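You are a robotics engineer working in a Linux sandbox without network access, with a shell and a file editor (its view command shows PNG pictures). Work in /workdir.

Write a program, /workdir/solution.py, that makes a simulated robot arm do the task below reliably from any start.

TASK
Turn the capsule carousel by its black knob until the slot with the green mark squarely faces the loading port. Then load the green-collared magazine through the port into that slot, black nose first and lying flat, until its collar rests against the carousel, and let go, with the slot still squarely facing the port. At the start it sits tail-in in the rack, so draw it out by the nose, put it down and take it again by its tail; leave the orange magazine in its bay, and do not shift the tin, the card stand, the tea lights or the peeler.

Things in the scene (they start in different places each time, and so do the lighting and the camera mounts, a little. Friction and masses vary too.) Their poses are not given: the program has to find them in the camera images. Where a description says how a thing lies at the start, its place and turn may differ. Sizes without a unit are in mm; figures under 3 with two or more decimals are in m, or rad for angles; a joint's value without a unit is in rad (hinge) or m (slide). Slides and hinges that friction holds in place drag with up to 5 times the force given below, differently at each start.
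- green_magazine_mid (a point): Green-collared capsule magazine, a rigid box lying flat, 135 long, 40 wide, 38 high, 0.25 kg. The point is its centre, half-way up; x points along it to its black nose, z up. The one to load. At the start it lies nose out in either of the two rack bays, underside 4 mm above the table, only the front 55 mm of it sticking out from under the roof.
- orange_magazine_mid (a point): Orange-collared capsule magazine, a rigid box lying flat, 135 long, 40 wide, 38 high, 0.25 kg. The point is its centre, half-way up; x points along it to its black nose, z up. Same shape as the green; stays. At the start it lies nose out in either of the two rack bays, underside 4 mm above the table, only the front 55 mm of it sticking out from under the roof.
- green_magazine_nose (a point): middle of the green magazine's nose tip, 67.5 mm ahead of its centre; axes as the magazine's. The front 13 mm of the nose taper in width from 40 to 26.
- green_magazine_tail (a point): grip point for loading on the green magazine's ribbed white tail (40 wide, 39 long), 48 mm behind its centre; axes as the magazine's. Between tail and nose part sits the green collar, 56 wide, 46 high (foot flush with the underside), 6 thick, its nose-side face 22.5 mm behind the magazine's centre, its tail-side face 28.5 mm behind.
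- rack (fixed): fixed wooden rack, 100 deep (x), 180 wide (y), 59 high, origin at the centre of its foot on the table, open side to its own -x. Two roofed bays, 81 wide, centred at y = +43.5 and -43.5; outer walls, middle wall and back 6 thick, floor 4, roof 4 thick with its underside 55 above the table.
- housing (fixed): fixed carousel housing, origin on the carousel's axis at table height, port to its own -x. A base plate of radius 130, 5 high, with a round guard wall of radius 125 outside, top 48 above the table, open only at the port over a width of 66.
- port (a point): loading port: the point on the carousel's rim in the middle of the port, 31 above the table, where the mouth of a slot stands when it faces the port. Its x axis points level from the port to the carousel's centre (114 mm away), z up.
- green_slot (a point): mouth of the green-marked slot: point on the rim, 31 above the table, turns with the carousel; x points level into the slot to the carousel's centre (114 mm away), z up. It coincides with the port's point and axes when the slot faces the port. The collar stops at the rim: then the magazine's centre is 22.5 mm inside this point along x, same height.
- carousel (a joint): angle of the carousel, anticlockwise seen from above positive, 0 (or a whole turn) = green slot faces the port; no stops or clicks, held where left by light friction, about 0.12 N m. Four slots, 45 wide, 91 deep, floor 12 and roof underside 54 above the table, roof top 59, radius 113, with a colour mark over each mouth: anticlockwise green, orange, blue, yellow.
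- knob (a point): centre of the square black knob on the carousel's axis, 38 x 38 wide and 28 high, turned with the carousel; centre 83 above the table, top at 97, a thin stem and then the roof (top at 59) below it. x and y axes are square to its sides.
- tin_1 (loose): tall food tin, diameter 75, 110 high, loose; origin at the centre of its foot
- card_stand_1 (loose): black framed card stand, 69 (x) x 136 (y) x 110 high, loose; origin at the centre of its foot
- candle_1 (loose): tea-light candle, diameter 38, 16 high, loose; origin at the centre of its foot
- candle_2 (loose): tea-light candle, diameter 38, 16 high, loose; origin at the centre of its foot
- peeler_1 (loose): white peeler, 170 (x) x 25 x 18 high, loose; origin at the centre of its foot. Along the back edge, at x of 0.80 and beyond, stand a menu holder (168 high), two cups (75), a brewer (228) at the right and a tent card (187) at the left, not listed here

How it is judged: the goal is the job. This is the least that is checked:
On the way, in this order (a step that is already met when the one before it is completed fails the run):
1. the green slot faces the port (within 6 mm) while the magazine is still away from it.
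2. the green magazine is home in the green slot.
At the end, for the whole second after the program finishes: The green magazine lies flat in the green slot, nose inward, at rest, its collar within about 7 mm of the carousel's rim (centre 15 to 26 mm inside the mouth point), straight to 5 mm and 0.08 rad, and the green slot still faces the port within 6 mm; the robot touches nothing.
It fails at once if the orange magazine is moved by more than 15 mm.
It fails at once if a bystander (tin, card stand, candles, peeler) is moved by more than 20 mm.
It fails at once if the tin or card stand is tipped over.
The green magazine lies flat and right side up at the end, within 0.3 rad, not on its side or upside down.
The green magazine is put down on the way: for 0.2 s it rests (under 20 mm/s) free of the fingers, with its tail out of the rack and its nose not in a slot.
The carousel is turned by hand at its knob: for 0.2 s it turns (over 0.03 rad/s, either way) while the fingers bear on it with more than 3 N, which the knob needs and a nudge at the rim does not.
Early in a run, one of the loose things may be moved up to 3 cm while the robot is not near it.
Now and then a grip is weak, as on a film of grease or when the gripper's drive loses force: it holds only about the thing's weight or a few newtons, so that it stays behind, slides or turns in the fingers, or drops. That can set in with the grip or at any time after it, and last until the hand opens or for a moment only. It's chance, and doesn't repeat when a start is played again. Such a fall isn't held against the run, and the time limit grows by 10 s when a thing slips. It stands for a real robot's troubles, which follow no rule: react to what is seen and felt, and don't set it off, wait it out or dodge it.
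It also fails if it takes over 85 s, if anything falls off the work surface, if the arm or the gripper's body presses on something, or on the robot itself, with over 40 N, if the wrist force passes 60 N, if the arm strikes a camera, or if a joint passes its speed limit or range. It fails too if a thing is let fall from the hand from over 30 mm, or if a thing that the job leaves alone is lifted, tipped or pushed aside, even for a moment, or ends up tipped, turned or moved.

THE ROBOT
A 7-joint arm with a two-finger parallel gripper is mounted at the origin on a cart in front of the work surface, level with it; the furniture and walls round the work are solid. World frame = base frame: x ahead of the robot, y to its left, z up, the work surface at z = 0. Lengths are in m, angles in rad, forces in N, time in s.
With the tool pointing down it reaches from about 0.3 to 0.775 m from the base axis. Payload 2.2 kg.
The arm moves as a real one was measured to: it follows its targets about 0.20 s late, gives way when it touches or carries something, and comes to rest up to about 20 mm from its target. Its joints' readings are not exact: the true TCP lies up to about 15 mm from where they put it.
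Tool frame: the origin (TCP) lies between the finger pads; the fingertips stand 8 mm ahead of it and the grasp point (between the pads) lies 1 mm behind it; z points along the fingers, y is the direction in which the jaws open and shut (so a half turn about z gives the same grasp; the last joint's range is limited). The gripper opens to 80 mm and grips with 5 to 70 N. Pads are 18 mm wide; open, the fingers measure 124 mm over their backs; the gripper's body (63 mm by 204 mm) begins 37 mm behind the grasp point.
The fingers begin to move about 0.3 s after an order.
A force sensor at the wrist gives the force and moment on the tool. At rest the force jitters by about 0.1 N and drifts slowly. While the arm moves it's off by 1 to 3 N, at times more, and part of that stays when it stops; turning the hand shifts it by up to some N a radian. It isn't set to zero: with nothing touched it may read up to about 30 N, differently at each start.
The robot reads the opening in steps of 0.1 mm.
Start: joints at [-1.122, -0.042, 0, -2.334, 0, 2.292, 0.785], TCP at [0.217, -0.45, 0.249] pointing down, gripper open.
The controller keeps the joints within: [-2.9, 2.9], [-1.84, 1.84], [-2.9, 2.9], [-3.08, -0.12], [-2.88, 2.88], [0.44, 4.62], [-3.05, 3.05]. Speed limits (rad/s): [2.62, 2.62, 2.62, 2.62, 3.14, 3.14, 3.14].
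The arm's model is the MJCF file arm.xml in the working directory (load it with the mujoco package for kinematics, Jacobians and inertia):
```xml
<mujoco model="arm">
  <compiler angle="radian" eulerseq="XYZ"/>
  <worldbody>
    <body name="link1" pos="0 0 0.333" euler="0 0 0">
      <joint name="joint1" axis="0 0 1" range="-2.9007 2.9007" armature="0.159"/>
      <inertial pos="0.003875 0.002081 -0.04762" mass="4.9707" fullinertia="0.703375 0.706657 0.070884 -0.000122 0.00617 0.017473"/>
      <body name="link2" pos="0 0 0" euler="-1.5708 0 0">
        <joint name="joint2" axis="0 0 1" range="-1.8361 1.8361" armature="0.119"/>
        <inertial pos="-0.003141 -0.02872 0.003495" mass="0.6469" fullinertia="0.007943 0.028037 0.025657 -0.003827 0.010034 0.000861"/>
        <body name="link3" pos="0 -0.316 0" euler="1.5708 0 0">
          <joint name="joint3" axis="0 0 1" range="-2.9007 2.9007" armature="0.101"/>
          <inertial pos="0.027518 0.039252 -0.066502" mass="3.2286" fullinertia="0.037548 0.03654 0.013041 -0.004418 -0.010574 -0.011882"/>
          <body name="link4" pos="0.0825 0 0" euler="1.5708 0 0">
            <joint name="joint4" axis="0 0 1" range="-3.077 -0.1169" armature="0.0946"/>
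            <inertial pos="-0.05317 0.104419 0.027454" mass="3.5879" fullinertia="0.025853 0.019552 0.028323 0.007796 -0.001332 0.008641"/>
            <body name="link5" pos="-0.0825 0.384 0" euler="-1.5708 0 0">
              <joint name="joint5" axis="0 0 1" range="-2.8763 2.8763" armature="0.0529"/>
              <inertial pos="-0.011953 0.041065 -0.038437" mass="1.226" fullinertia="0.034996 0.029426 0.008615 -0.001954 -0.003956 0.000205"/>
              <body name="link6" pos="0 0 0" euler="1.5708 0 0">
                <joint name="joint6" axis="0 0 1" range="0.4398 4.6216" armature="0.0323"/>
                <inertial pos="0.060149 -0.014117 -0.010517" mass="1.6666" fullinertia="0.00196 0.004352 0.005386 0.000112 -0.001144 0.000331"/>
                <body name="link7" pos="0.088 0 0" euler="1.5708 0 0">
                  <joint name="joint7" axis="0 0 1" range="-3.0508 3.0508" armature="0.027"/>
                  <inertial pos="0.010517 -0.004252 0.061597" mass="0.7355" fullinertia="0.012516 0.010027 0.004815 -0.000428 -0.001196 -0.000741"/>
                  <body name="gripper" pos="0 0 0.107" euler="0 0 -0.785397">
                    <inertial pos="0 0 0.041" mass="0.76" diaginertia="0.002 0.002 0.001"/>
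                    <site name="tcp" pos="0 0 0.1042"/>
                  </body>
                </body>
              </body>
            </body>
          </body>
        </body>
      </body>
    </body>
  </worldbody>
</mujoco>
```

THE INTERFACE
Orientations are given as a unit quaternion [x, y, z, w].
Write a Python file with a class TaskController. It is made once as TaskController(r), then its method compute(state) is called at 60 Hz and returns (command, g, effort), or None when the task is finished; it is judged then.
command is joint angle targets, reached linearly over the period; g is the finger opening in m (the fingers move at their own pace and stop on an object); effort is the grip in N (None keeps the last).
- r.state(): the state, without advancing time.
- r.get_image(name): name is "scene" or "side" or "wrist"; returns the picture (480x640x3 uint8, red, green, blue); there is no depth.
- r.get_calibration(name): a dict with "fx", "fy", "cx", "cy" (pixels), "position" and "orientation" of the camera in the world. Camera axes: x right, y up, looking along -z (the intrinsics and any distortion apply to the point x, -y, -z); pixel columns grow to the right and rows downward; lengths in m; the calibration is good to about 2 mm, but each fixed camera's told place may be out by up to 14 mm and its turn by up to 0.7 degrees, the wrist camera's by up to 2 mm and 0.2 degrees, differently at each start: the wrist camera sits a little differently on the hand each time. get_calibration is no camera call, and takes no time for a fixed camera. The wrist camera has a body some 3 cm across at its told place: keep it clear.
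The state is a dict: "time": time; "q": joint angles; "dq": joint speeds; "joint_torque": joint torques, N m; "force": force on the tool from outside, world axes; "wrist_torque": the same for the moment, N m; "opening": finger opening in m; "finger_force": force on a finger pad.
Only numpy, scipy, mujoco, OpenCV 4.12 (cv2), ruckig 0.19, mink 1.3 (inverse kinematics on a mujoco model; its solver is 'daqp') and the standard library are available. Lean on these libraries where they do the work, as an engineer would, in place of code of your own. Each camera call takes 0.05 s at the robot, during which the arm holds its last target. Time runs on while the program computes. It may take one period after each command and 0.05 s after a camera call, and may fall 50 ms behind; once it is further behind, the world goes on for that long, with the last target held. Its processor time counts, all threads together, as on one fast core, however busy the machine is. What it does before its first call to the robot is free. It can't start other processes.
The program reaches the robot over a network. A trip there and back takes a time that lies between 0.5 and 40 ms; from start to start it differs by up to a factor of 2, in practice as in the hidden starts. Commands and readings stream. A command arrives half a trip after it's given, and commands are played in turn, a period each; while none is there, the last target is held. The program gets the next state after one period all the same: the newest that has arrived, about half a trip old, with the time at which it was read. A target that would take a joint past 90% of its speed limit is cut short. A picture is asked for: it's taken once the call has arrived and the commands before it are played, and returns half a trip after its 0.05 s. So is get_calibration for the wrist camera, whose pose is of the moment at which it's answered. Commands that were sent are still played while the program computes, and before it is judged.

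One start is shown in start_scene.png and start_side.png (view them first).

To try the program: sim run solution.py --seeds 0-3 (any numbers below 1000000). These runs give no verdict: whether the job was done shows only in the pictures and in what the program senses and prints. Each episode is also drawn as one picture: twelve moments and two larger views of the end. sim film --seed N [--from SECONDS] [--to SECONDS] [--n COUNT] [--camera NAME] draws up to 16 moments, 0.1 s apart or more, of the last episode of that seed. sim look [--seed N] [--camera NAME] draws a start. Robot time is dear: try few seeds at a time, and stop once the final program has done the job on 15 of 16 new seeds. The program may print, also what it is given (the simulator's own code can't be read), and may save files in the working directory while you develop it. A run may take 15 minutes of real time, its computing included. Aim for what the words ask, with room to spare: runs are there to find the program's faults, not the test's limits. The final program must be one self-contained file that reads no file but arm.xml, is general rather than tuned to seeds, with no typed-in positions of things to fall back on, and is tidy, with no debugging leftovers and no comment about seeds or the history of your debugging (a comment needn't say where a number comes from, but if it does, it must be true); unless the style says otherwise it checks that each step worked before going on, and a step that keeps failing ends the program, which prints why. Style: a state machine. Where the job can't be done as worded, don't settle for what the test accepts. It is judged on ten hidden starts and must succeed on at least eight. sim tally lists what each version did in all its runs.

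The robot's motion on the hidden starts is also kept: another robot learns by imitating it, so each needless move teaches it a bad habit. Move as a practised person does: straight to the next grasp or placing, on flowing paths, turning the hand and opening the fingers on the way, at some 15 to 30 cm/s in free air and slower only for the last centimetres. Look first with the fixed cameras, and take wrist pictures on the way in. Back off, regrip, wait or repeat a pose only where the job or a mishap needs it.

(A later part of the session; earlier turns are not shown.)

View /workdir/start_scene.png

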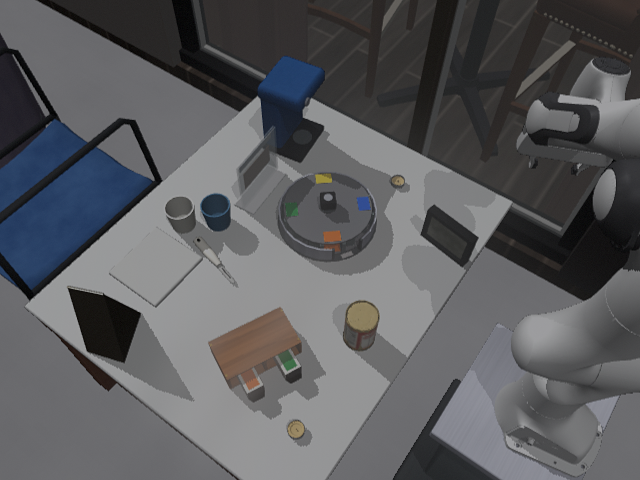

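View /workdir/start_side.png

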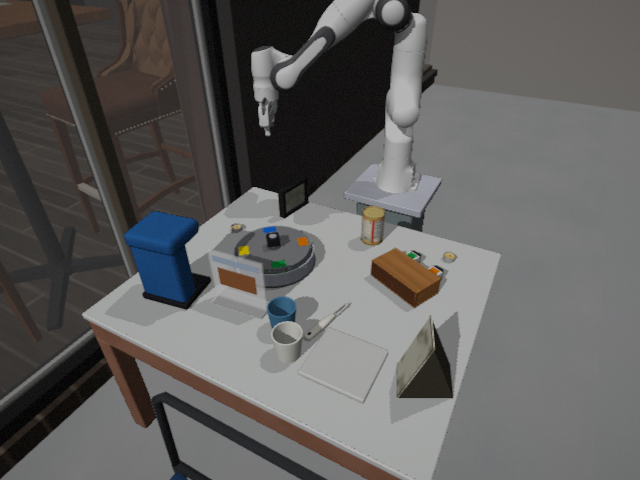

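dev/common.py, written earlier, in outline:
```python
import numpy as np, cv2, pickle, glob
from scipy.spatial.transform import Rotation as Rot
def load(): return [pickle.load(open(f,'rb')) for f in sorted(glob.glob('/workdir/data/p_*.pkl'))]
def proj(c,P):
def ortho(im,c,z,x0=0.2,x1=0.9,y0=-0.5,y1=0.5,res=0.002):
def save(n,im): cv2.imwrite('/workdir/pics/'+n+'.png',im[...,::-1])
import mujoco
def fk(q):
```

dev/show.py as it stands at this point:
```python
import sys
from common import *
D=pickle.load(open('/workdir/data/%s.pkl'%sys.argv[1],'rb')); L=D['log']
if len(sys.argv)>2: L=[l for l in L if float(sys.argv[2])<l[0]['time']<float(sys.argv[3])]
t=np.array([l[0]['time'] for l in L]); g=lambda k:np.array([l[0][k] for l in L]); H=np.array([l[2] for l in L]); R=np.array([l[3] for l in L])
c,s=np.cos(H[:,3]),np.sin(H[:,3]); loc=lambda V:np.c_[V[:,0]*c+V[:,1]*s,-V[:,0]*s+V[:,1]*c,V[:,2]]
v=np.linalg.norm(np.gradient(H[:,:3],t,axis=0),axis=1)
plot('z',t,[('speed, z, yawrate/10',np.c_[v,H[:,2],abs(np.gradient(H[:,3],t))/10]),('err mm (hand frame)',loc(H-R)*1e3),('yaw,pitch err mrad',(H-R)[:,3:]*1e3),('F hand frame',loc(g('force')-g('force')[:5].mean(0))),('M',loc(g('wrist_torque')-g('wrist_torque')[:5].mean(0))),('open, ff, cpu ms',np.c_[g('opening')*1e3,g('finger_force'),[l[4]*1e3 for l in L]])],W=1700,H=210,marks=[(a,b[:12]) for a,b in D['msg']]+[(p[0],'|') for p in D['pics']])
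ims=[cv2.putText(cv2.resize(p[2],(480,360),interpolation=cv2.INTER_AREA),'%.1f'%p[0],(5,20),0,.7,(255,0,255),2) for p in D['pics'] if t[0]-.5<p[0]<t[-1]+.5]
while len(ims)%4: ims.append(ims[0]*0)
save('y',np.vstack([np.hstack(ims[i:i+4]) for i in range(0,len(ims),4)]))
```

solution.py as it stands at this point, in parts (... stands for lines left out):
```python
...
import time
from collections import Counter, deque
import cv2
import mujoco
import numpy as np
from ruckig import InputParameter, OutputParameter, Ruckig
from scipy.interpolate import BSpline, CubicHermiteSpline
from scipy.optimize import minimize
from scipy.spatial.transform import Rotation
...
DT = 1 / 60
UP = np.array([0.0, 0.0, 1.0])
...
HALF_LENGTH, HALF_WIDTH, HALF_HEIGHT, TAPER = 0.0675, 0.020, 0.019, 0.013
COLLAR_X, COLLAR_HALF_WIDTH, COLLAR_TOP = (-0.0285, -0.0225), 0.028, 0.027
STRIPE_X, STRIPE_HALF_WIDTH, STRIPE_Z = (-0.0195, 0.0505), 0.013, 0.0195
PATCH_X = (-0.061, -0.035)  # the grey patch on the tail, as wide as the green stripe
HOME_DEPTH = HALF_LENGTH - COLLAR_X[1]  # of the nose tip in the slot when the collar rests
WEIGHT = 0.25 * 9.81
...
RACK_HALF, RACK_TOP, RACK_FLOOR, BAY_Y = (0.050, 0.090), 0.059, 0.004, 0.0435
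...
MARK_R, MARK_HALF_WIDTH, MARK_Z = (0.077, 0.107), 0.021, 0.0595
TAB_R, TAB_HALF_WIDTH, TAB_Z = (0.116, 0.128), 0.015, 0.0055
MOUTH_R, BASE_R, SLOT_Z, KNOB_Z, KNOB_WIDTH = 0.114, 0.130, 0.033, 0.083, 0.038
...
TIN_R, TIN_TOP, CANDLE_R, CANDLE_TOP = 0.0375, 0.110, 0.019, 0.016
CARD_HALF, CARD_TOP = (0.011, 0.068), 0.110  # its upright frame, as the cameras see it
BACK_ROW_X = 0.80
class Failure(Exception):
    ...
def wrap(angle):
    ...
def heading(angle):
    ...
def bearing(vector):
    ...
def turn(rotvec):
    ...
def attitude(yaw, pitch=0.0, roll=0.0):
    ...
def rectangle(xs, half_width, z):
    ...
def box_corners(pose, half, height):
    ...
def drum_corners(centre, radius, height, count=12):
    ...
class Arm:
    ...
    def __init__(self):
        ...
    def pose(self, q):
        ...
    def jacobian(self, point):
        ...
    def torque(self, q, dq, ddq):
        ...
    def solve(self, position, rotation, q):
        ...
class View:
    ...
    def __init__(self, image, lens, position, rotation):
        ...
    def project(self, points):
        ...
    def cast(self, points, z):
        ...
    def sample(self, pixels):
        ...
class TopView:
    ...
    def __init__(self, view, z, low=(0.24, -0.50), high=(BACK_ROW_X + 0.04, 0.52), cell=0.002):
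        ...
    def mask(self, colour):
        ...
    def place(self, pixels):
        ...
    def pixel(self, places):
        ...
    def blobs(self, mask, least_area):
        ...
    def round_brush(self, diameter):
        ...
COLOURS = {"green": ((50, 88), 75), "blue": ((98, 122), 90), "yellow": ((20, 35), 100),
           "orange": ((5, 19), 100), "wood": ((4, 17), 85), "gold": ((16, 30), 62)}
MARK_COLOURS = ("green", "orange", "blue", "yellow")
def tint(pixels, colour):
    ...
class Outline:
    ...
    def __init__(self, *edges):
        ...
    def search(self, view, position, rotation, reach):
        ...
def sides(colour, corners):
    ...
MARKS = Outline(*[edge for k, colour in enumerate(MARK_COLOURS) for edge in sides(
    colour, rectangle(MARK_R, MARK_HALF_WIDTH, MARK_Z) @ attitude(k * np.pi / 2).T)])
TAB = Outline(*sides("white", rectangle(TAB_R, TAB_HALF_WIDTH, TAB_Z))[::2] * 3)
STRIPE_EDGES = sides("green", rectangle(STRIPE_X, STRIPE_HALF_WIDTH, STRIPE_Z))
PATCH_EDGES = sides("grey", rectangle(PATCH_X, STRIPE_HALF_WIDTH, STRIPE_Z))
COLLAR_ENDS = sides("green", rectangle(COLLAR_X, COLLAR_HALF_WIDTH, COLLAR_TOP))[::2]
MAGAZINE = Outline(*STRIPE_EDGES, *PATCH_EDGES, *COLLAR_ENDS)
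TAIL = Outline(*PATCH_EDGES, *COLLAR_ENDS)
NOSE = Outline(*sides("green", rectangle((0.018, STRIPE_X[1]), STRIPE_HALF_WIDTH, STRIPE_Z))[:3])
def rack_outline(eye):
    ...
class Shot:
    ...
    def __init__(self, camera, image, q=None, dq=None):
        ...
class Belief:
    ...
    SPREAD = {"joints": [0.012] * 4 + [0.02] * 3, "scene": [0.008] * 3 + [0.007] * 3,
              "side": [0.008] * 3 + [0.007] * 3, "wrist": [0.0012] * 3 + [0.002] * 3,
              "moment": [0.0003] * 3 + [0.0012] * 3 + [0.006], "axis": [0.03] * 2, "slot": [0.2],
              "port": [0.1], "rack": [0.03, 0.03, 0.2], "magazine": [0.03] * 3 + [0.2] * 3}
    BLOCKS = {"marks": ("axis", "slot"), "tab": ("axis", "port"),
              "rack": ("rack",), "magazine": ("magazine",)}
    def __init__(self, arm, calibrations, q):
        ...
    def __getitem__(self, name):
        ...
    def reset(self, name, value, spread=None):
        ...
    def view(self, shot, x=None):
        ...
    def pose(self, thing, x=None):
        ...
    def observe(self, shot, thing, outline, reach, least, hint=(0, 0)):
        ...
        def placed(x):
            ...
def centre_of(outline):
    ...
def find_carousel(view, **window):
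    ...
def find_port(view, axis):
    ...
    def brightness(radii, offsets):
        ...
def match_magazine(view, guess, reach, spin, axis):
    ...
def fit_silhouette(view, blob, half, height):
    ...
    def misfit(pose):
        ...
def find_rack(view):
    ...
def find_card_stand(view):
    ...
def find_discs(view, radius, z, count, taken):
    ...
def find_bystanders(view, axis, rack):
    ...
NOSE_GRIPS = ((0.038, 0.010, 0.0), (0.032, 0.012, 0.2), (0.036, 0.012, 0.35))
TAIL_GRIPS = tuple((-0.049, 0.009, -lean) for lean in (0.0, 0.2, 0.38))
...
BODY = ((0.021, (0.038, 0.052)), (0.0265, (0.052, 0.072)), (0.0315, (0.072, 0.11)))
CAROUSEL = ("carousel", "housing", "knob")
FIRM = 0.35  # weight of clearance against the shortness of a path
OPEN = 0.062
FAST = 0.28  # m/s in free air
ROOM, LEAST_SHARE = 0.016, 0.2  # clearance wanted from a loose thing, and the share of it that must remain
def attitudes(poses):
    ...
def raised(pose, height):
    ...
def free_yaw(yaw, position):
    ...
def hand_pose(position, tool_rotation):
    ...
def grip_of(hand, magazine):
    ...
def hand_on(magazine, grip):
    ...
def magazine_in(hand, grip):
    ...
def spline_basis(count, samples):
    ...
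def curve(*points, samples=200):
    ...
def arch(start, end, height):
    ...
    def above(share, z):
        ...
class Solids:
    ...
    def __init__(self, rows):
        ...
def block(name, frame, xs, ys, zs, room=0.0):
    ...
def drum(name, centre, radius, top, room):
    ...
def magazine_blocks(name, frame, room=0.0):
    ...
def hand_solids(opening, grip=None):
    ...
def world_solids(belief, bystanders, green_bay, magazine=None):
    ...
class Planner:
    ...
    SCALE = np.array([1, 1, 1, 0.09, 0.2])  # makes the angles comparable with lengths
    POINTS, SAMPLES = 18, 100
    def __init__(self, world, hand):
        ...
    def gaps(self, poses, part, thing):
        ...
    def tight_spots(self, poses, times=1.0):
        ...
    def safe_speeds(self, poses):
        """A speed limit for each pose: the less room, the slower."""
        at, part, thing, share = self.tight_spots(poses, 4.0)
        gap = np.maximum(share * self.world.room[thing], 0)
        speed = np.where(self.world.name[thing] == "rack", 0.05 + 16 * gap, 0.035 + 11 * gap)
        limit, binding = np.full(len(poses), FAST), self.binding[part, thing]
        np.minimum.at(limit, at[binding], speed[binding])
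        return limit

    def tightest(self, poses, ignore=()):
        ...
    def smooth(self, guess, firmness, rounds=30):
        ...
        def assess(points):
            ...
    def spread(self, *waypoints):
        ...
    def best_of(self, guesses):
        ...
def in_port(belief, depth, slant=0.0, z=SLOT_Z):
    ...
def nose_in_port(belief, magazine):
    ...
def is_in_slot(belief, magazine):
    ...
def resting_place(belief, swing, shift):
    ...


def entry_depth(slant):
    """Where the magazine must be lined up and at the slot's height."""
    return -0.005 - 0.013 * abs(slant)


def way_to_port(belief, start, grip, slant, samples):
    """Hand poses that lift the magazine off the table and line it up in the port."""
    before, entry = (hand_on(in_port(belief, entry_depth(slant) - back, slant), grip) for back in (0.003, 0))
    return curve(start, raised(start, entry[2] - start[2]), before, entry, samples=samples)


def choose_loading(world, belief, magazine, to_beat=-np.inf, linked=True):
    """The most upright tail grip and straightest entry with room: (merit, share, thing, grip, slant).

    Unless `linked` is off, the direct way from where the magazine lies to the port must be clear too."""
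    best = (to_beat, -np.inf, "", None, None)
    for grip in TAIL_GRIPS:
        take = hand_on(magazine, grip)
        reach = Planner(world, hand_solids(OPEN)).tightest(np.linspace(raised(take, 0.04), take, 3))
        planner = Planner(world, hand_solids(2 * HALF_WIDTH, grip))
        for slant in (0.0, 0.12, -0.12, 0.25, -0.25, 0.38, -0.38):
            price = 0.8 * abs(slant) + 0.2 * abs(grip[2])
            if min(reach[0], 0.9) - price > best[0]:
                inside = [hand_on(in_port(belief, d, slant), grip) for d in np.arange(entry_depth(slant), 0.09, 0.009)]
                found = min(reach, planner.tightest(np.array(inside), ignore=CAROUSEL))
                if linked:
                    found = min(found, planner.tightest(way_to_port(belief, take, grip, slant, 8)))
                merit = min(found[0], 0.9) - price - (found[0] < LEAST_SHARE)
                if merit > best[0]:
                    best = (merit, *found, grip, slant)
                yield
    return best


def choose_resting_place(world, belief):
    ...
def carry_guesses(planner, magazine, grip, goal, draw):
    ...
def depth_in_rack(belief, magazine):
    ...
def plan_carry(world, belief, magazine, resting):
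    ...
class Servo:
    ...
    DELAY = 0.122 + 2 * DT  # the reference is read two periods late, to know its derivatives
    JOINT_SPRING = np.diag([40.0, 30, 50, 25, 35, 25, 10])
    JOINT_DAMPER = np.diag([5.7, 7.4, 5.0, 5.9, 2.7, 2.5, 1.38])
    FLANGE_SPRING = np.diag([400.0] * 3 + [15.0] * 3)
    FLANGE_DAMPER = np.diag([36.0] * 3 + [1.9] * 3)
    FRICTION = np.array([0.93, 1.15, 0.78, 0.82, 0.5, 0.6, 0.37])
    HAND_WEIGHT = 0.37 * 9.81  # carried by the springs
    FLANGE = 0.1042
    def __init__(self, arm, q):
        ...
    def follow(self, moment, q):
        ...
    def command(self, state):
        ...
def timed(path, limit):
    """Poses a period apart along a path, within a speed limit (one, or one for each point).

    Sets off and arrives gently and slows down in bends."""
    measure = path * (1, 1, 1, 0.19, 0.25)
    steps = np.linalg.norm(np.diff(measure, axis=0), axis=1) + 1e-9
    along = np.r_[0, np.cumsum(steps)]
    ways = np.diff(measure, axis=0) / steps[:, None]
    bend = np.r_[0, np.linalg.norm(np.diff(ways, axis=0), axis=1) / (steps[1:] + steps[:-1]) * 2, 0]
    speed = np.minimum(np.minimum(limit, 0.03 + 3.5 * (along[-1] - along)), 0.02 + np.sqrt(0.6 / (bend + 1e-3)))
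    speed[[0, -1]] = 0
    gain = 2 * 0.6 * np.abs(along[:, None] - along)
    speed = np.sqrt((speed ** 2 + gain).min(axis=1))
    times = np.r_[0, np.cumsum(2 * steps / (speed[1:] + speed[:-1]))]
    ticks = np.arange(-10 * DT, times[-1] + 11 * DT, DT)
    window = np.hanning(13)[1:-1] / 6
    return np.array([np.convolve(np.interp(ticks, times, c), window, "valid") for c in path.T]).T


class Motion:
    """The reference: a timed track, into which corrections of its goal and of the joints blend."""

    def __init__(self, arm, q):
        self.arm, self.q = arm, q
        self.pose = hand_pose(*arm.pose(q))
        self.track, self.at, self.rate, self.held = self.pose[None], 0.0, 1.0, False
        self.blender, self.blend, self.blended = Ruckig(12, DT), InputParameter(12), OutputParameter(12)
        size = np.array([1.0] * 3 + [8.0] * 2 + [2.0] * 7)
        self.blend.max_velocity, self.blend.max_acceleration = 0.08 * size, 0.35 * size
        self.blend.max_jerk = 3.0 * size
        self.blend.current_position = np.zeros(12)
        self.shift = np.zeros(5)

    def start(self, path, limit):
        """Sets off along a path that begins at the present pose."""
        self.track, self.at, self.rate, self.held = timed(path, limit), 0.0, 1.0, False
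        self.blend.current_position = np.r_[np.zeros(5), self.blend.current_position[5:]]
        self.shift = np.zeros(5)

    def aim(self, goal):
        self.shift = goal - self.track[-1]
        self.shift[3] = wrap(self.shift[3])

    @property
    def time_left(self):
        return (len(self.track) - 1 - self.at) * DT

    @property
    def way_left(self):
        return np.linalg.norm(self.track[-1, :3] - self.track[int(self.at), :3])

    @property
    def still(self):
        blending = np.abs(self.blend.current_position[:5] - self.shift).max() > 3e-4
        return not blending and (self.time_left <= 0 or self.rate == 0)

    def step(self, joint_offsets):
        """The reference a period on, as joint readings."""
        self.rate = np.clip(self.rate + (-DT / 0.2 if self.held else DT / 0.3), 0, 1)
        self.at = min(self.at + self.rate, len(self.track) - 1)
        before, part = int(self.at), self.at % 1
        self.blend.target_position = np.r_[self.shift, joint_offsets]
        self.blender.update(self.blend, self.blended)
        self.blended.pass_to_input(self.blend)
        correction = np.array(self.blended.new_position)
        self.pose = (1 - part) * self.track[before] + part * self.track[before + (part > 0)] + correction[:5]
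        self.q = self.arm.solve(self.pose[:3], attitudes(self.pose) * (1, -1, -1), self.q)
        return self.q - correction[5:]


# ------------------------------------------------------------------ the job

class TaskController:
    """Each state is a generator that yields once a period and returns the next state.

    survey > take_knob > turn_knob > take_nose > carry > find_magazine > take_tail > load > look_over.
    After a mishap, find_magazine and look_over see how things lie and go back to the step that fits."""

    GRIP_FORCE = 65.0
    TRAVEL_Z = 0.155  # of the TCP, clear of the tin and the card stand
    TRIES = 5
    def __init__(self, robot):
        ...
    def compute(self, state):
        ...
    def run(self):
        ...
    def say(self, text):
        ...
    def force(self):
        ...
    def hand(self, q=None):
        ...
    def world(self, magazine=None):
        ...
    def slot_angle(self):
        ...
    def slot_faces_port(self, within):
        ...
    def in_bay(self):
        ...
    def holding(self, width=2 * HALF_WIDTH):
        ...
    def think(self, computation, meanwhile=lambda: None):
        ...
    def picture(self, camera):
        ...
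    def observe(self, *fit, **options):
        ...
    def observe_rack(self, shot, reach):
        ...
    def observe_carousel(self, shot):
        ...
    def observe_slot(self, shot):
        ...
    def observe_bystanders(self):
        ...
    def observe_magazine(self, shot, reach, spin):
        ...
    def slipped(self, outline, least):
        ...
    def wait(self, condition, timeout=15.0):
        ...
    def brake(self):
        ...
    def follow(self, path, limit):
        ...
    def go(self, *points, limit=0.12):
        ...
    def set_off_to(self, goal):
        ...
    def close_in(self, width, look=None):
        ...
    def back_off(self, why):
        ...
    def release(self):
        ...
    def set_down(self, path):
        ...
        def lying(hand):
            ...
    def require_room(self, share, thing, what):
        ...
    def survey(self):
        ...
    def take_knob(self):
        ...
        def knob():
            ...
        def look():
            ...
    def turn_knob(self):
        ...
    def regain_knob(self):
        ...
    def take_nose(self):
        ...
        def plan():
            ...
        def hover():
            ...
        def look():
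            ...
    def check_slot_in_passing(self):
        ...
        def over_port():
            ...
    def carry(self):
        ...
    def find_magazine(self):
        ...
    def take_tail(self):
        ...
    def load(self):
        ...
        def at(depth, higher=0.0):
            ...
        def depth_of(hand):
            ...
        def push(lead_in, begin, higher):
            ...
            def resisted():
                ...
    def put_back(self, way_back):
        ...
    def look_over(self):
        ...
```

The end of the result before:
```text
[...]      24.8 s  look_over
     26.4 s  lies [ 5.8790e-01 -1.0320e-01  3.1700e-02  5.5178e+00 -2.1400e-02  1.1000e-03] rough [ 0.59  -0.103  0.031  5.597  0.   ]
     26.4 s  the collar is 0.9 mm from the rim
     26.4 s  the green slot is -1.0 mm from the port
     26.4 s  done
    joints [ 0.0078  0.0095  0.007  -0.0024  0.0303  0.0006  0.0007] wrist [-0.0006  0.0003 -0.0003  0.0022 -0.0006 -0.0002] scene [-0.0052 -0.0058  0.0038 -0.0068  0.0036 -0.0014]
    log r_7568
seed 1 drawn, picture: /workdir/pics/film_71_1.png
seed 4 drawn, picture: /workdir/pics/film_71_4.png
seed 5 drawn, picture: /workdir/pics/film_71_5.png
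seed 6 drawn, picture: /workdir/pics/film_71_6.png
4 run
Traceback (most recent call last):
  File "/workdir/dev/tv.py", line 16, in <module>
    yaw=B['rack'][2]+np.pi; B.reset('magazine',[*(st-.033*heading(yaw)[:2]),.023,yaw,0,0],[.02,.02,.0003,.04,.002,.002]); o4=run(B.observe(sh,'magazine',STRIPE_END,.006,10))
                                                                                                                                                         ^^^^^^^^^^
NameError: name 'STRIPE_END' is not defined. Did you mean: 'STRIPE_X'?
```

```bash
cd /workdir/dev; sed -i 's/STRIPE_END/NOSE/g' tv.py; python tv.py 0 | grep -v "True True True True"; python show.py r_7568 9 27; cp ../pics/z.png ../pics/z1.png;  cp ../pics/y.png ../pics/y1.png; python show.py r_16305 9 26;  cp ../pics/z.png ../pics/z2.png; python show.py r_3425 0 14
```

View /workdir/pics/z1.png

View /workdir/pics/y1.png

View /workdir/pics/z2.png

View /workdir/pics/z.png

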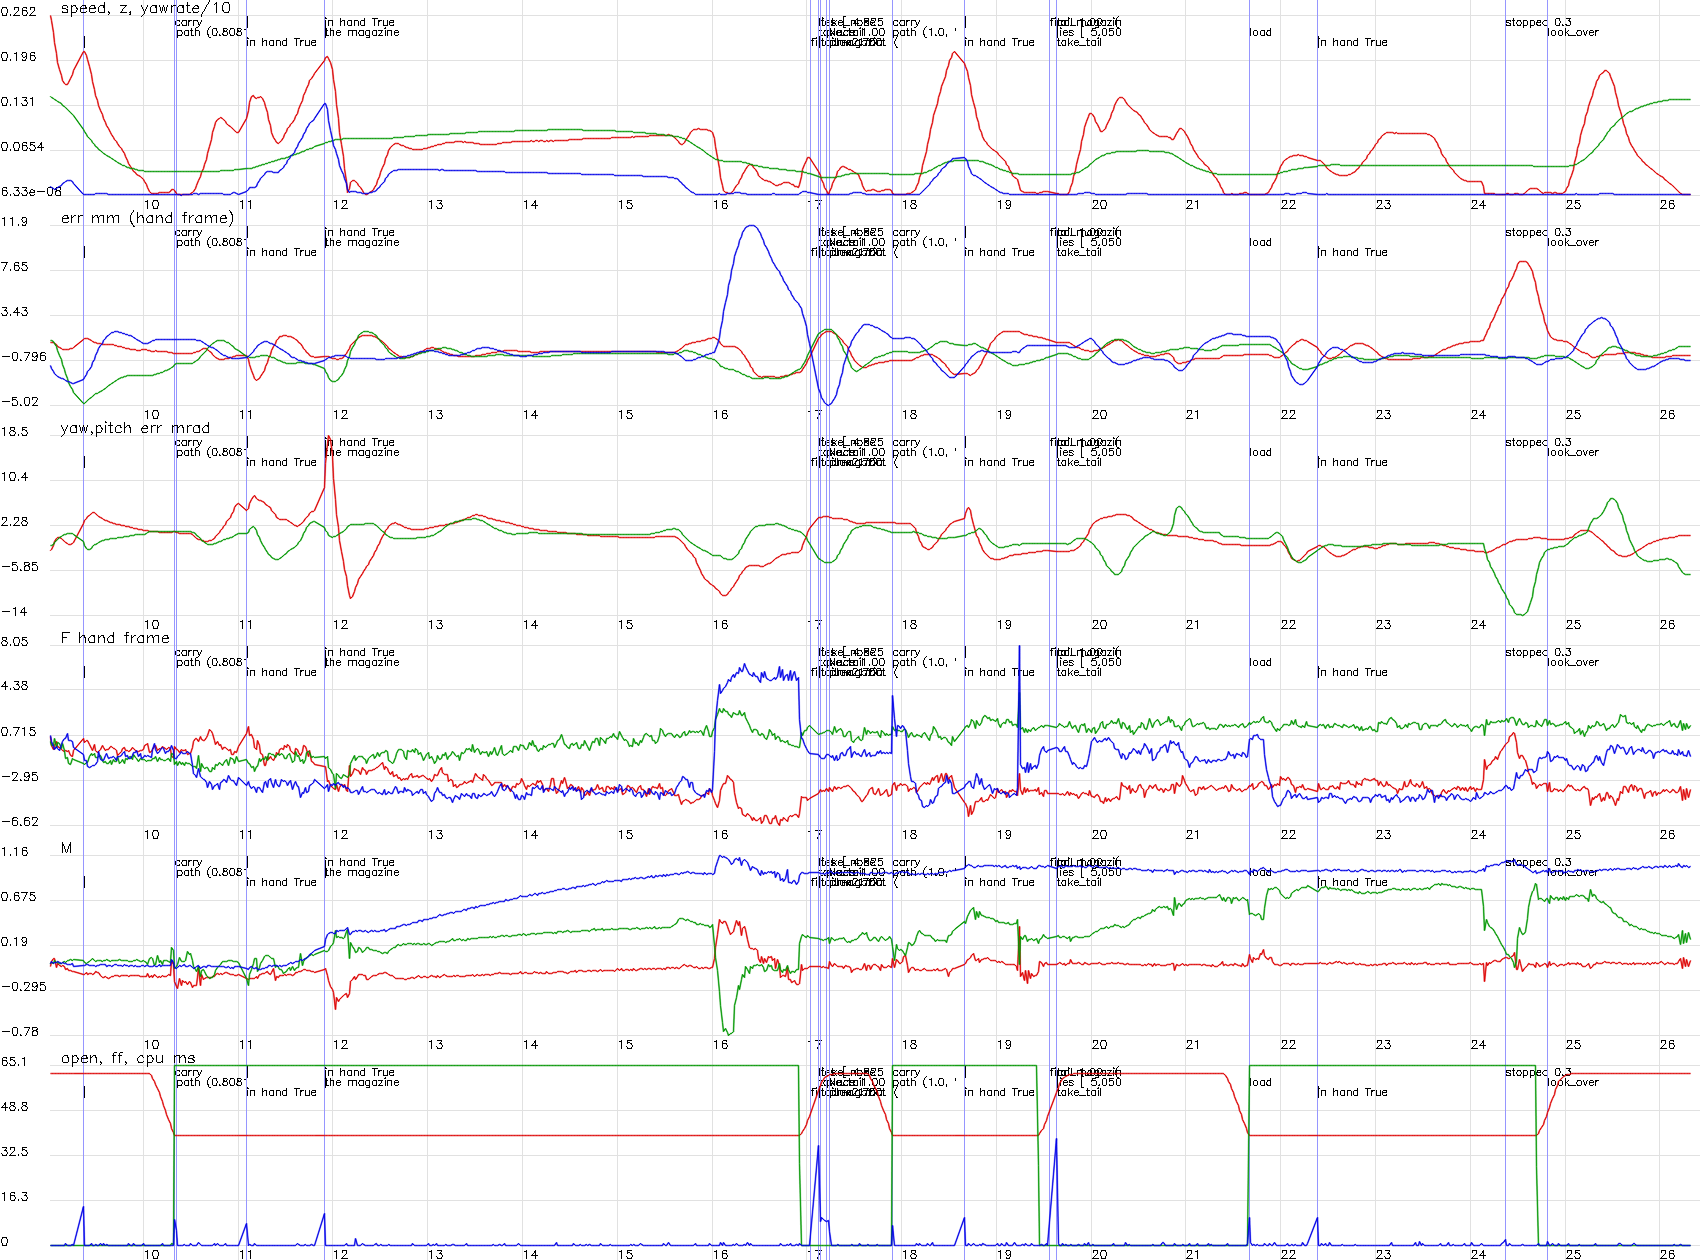

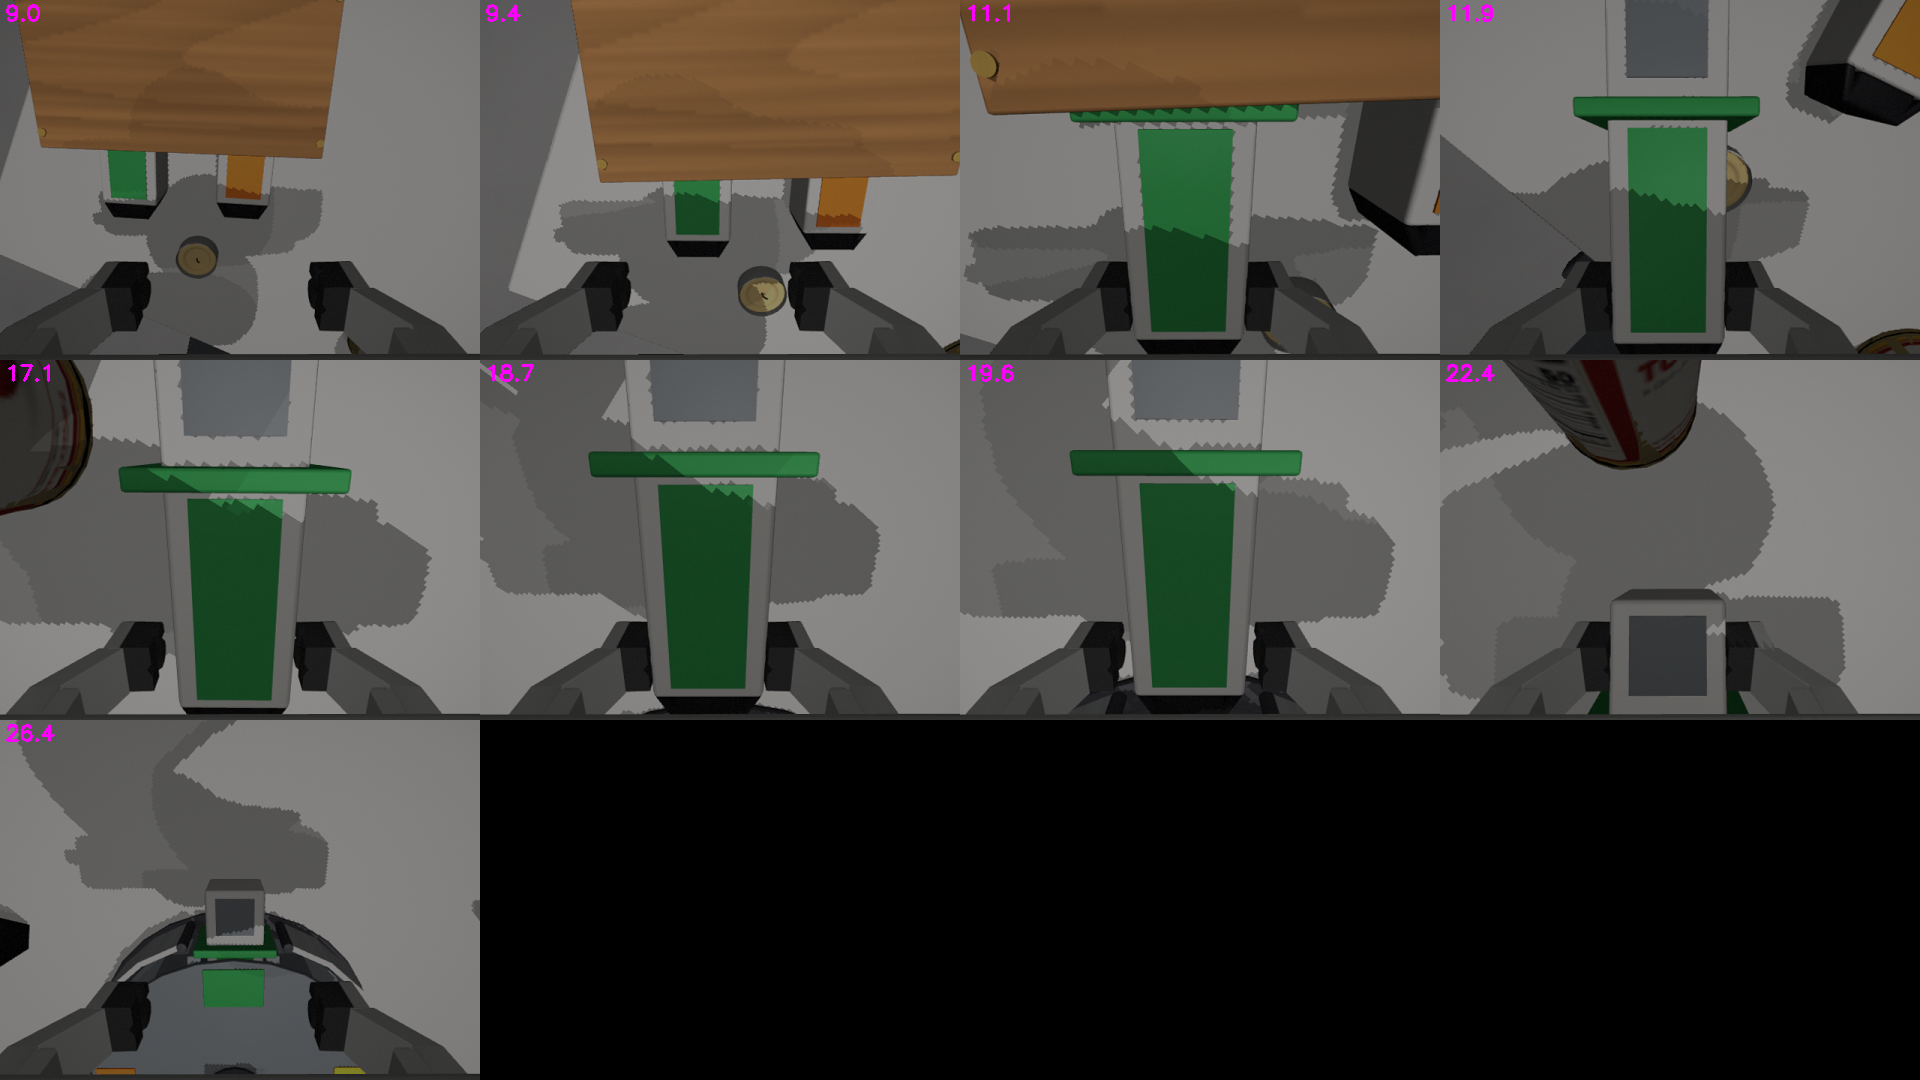

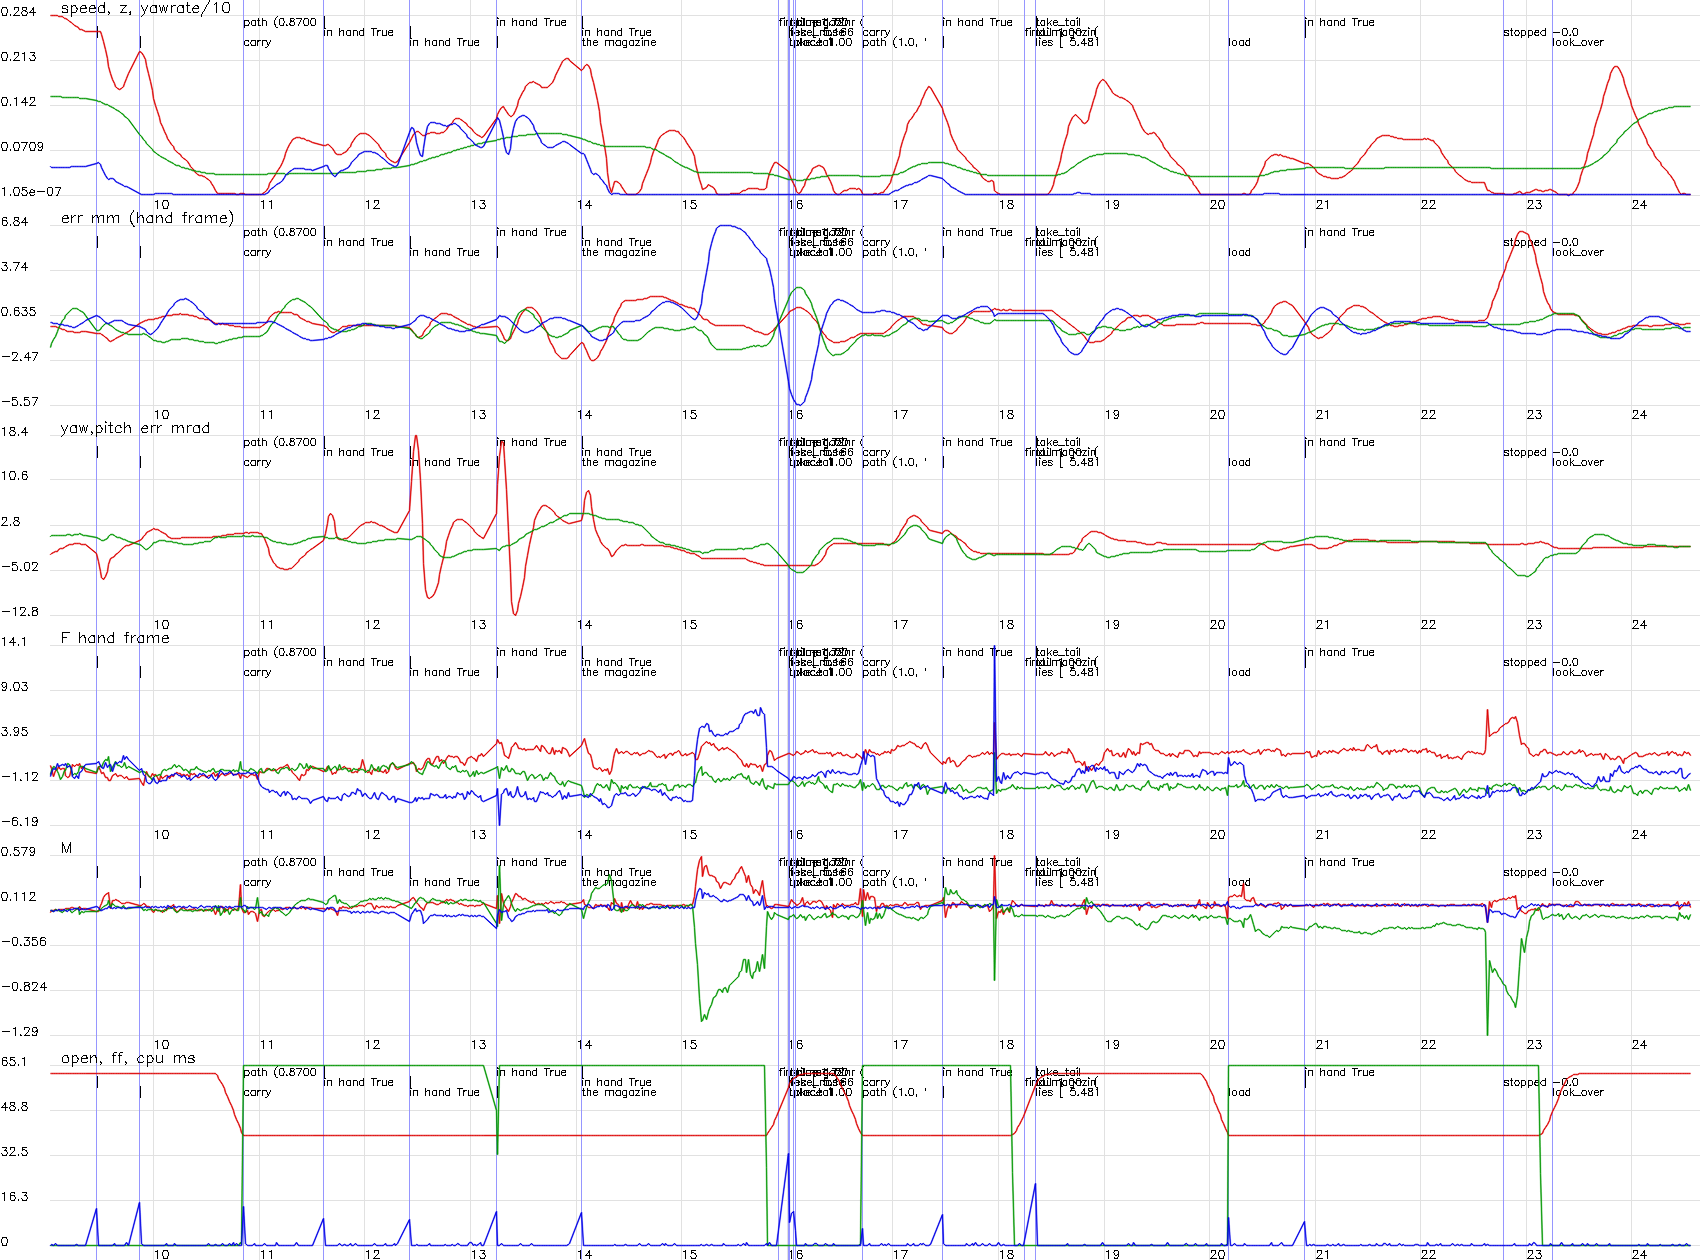

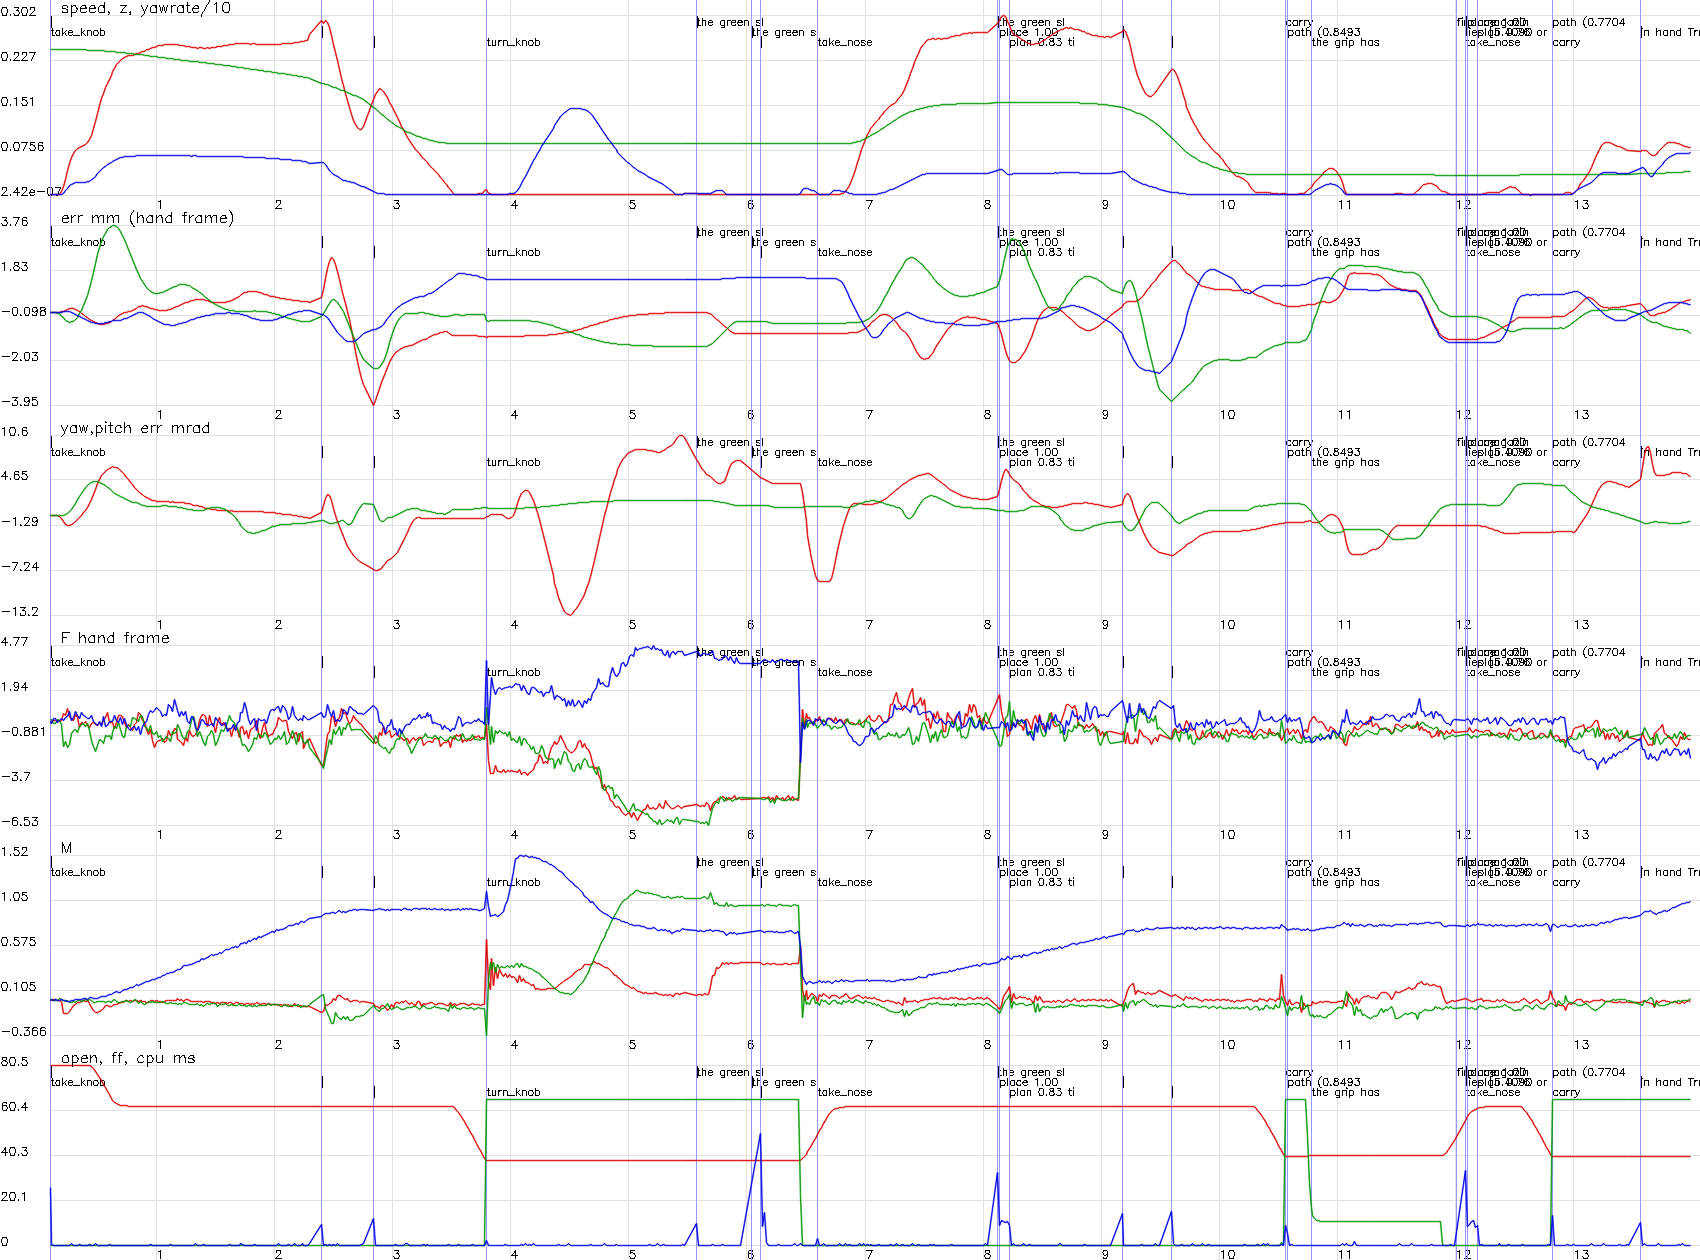

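```bash
cd /workdir/dev; python - <<'E'
s=open('c_plan.py').read()
a=s.index("def way_to_port"); b=s.index("def choose_loading")
s=s[:a]+'''def way_to_port(belief, start, grip, slant, samples):
    """Hand poses that lift the magazine off the table and swing it, about its nose, into line."""
    def moved(poses, length):
        return poses + length * np.c_[np.cos(poses[:, 3]), np.sin(poses[:, 3]), np.zeros((len(poses), 3))]

    lying, entry = magazine_in(start, grip), in_port(belief, entry_depth(slant), slant)
    entry[3] = lying[3] + wrap(entry[3] - lying[3])
    lying, entry = moved(np.array([lying, entry]), HALF_LENGTH)
    lined_up = entry - 0.004 * np.r_[heading(entry[3]), 0, 0]
    noses = curve(lying, raised(lying, entry[2] - lying[2]), lined_up, entry, samples=samples)
    return np.array([hand_on(pose, grip) for pose in moved(noses, -HALF_LENGTH)])


'''+s[b:]
s=s.replace('''        limit, binding = np.full(len(poses), FAST), self.binding[part, thing]
        np.minimum.at(limit, at[binding], speed[binding])
''','''        speed = np.where(self.binding[part, thing], speed, np.where(self.world.name[thing] == "ground", FAST, speed + 0.1))
        limit = np.full(len(poses), FAST)
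        np.minimum.at(limit, at, speed)
''')
open('c_plan.py','w').write(s)
E
python tp.py | awk '$3<0.6 || /FAIL/ || /carry (-|0\.[0-5])/ || !/ \(-0.[0-9]*, 0.0\) \|/' | cut -c1-140
cat > bias.py <<'E'
import os,sys; os.chdir('/workdir'); sys.path.insert(0,'dev')
import common as C
exec(open('solution.py').read())
np.set_printoptions(precision=3,suppress=True,linewidth=200)
d=C.load()[0]; arm=Arm()
def run(g):
    try:
        while True: next(g)
    except StopIteration as e: return e.value
for name in ('r_7568','r_16305','r_3425','r_2328'):
    D=C.pickle.load(open('data/%s.pkl'%name,'rb'))
    B=Belief(arm,{k:d[k][1] for k in ('scene','side','wrist')},d['state']['q']); B.mean,B.lens,B.mount=D['B']; B.covariance*=1e-6
    tf=[t for t,m in D['msg'] if m=='find_magazine'][-1]; t,c,im,q,dq,x=[p for p in D['pics'] if p[0]>tf][0]
    m=magazine_in(hand_pose(*arm.pose(q+B['joints'])),NOSE_GRIPS[0]); m[2]=.019;m[4]=0
    for nm,o in (('stripe',Outline(*STRIPE_EDGES)),('+patch',Outline(*STRIPE_EDGES,*PATCH_EDGES)),('+collar',Outline(*STRIPE_EDGES,*COLLAR_ENDS))):
        B.reset('magazine',[*m,0],[.005,.005,.005,.03,.08,.02]); ok=run(B.observe(Shot(c,im,q,dq),'magazine',o,.004,10)); print(name,nm,ok,(B['magazine'][:3]-m[:3])@attitude(m[3])*1e3,B['magazine'][4:])
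E
python bias.py
```

```text
2 rest -1.80 tin (-0.25, -0.025) (-0.2, 0.0) | carry -1.80 tin 0.00 z 0.059 pitch [-0.002  0.022]  t 0.49 0.71 FAIL
3 rest -1.50 card stand (0.0, 0.0) (-0.0, 0.0) | carry -1.26 card stand 0.00 z 0.257 pitch [-0.267  0.013]  t 0.53 0.87 FAIL
11 rest 0.39 tin (1.1, 0.025) (-0.38, 0.12) | carry 0.64 rack 0.20 z 0.097 pitch [0.2  0.81]  t 0.23 1.03 
12 rest 0.90 tin (-0.25, -0.0) (-0.0, -0.25) | carry 0.96 orange magazine 0.00 z 0.018 pitch [-0.001  0.005]  t 0.11 0.04 
14 rest 1.00  (0.0, 0.0) (-0.0, 0.0) | carry -0.86 tin 0.35 z 0.148 pitch [0.32  0.636]  t 0.02 0.94 FAIL
15 rest 1.00  (0.5, 0.025) (-0.0, 0.12) | carry 0.62 rack 0.00 z 0.101 pitch [0.  0.4]  t 0.07 0.25 
16 rest 1.00  (0.0, 0.0) (-0.0, 0.0) | carry 0.14 rack 0.20 z 0.082 pitch [0.146 0.313]  t 0.02 0.64 FAIL
19 rest 0.50 rack (0.0, 0.0) (-0.2, 0.0) | carry 0.86 tin 0.00 z 0.065 pitch [-0.01   0.006]  t 0.05 0.07 
21 rest 0.42 tin (0.0, 0.0) (-0.38, 0.0) | carry 0.85 tin 0.00 z 0.068 pitch [-0.     0.058]  t 0.13 0.05 
29 rest 0.87 tin (-0.25, -0.025) (-0.38, -0.12) | carry 0.81 tin 0.00 z 0.071 pitch [-0.    0.37]  t 0.15 0.05 
32 rest -0.37 tin (-0.25, 0.025) (-0.38, -0.38) | carry 0.63 tin 0.00 z 0.018 pitch [-0.007  0.004]  t 0.46 0.56 FAIL
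35 rest -1.88 tin (0.0, 0.0) (-0.0, 0.0) | carry -1.81 tin 0.00 z 0.308 pitch [-0.222  0.016]  t 0.62 0.63 FAIL
40 rest 0.20 tin (0.0, 0.0) (-0.38, 0.0) | carry 0.88 tin 0.00 z 0.105 pitch [-0.     0.006]  t 0.18 0.11 
42 rest 0.80 card stand (-0.25, -0.0) (-0.38, -0.12) | carry 0.74 rack 0.20 z 0.077 pitch [0.177 0.306]  t 0.12 0.46 
44 rest 0.03 card stand (0.0, 0.0) (-0.0, 0.0) | carry 0.03 card stand 0.00 z 0.064 pitch [-0.     0.016]  t 0.44 0.76 FAIL
45 rest 0.00 tin (-0.25, -0.025) (-0.38, 0.0) | carry 0.49 tin 0.00 z 0.065 pitch [-0.019  0.005]  t 0.42 0.33 FAIL
46 rest 0.93 card stand (-0.25, -0.0) (-0.0, -0.12) | carry 0.91 tin 0.00 z 0.064 pitch [-0.001  0.018]  t 0.04 0.08 
47 rest 0.50 rack (0.25, 0.025) (-0.2, 0.0) | carry 0.90 tin 0.00 z 0.065 pitch [-0.019  0.   ]  t 0.12 0.07 
48 rest 0.52 tin (-0.8, -0.025) (-0.38, 0.0) | carry 0.70 tin 0.00 z 0.083 pitch [-0.009  0.02 ]  t 0.29 0.06 
53 rest -1.93 tin (-0.25, -0.025) (-0.38, 0.0) | carry -1.83 tin 0.00 z 0.141 pitch [-0.086  0.007]  t 0.53 0.80 FAIL
57 rest 0.29 card stand (-0.25, -0.0) (-0.38, -0.12) | carry 0.64 card stand 0.35 z 0.069 pitch [0.325 0.355]  t 0.36 0.72 
58 rest 0.58 tin (0.8, 0.0) (-0.38, 0.0) | carry 0.11 tin 0.20 z 0.126 pitch [0.188 1.043]  t 0.13 0.95 FAIL
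60 rest -0.10 tin (-0.25, -0.025) (-0.38, 0.0) | carry 0.79 tin 0.00 z 0.126 pitch [-0.     0.072]  t 0.43 0.12 FAIL
63 rest 0.00 tin (0.0, 0.0) (-0.38, 0.0) | carry 0.16 tin 0.00 z 0.065 pitch [-0.     0.288]  t 0.32 1.04 FAIL
r_7568 stripe True [-1.795  0.436 -0.138] [-0.002 -0.001]
r_7568 +patch True [-1.883  0.46   0.022] [ 0.001 -0.001]
r_7568 +collar True [-1.511  0.407 -0.745] [-0.013 -0.003]
r_16305 stripe True [-1.072 -0.538 -0.343] [-0.003 -0.002]
r_16305 +patch True [-1.174 -0.512 -0.145] [ 0.001 -0.001]
r_16305 +collar True [-0.792 -0.585 -0.931] [-0.014 -0.004]
r_3425 stripe True [-0.578 -0.407 -0.574] [-0.006  0.004]
r_3425 +patch True [-0.738 -0.361 -0.354] [-0.003  0.006]
r_3425 +collar True [-0.268 -0.47  -1.227] [-0.017  0.002]
r_2328 stripe True [-0.04  -0.326 -0.068] [-0.005  0.001]
r_2328 +patch True [-0.242 -0.263  0.162] [-0.003  0.004]
r_2328 +collar True [ 0.271 -0.363 -0.689] [-0.016 -0.001]
```

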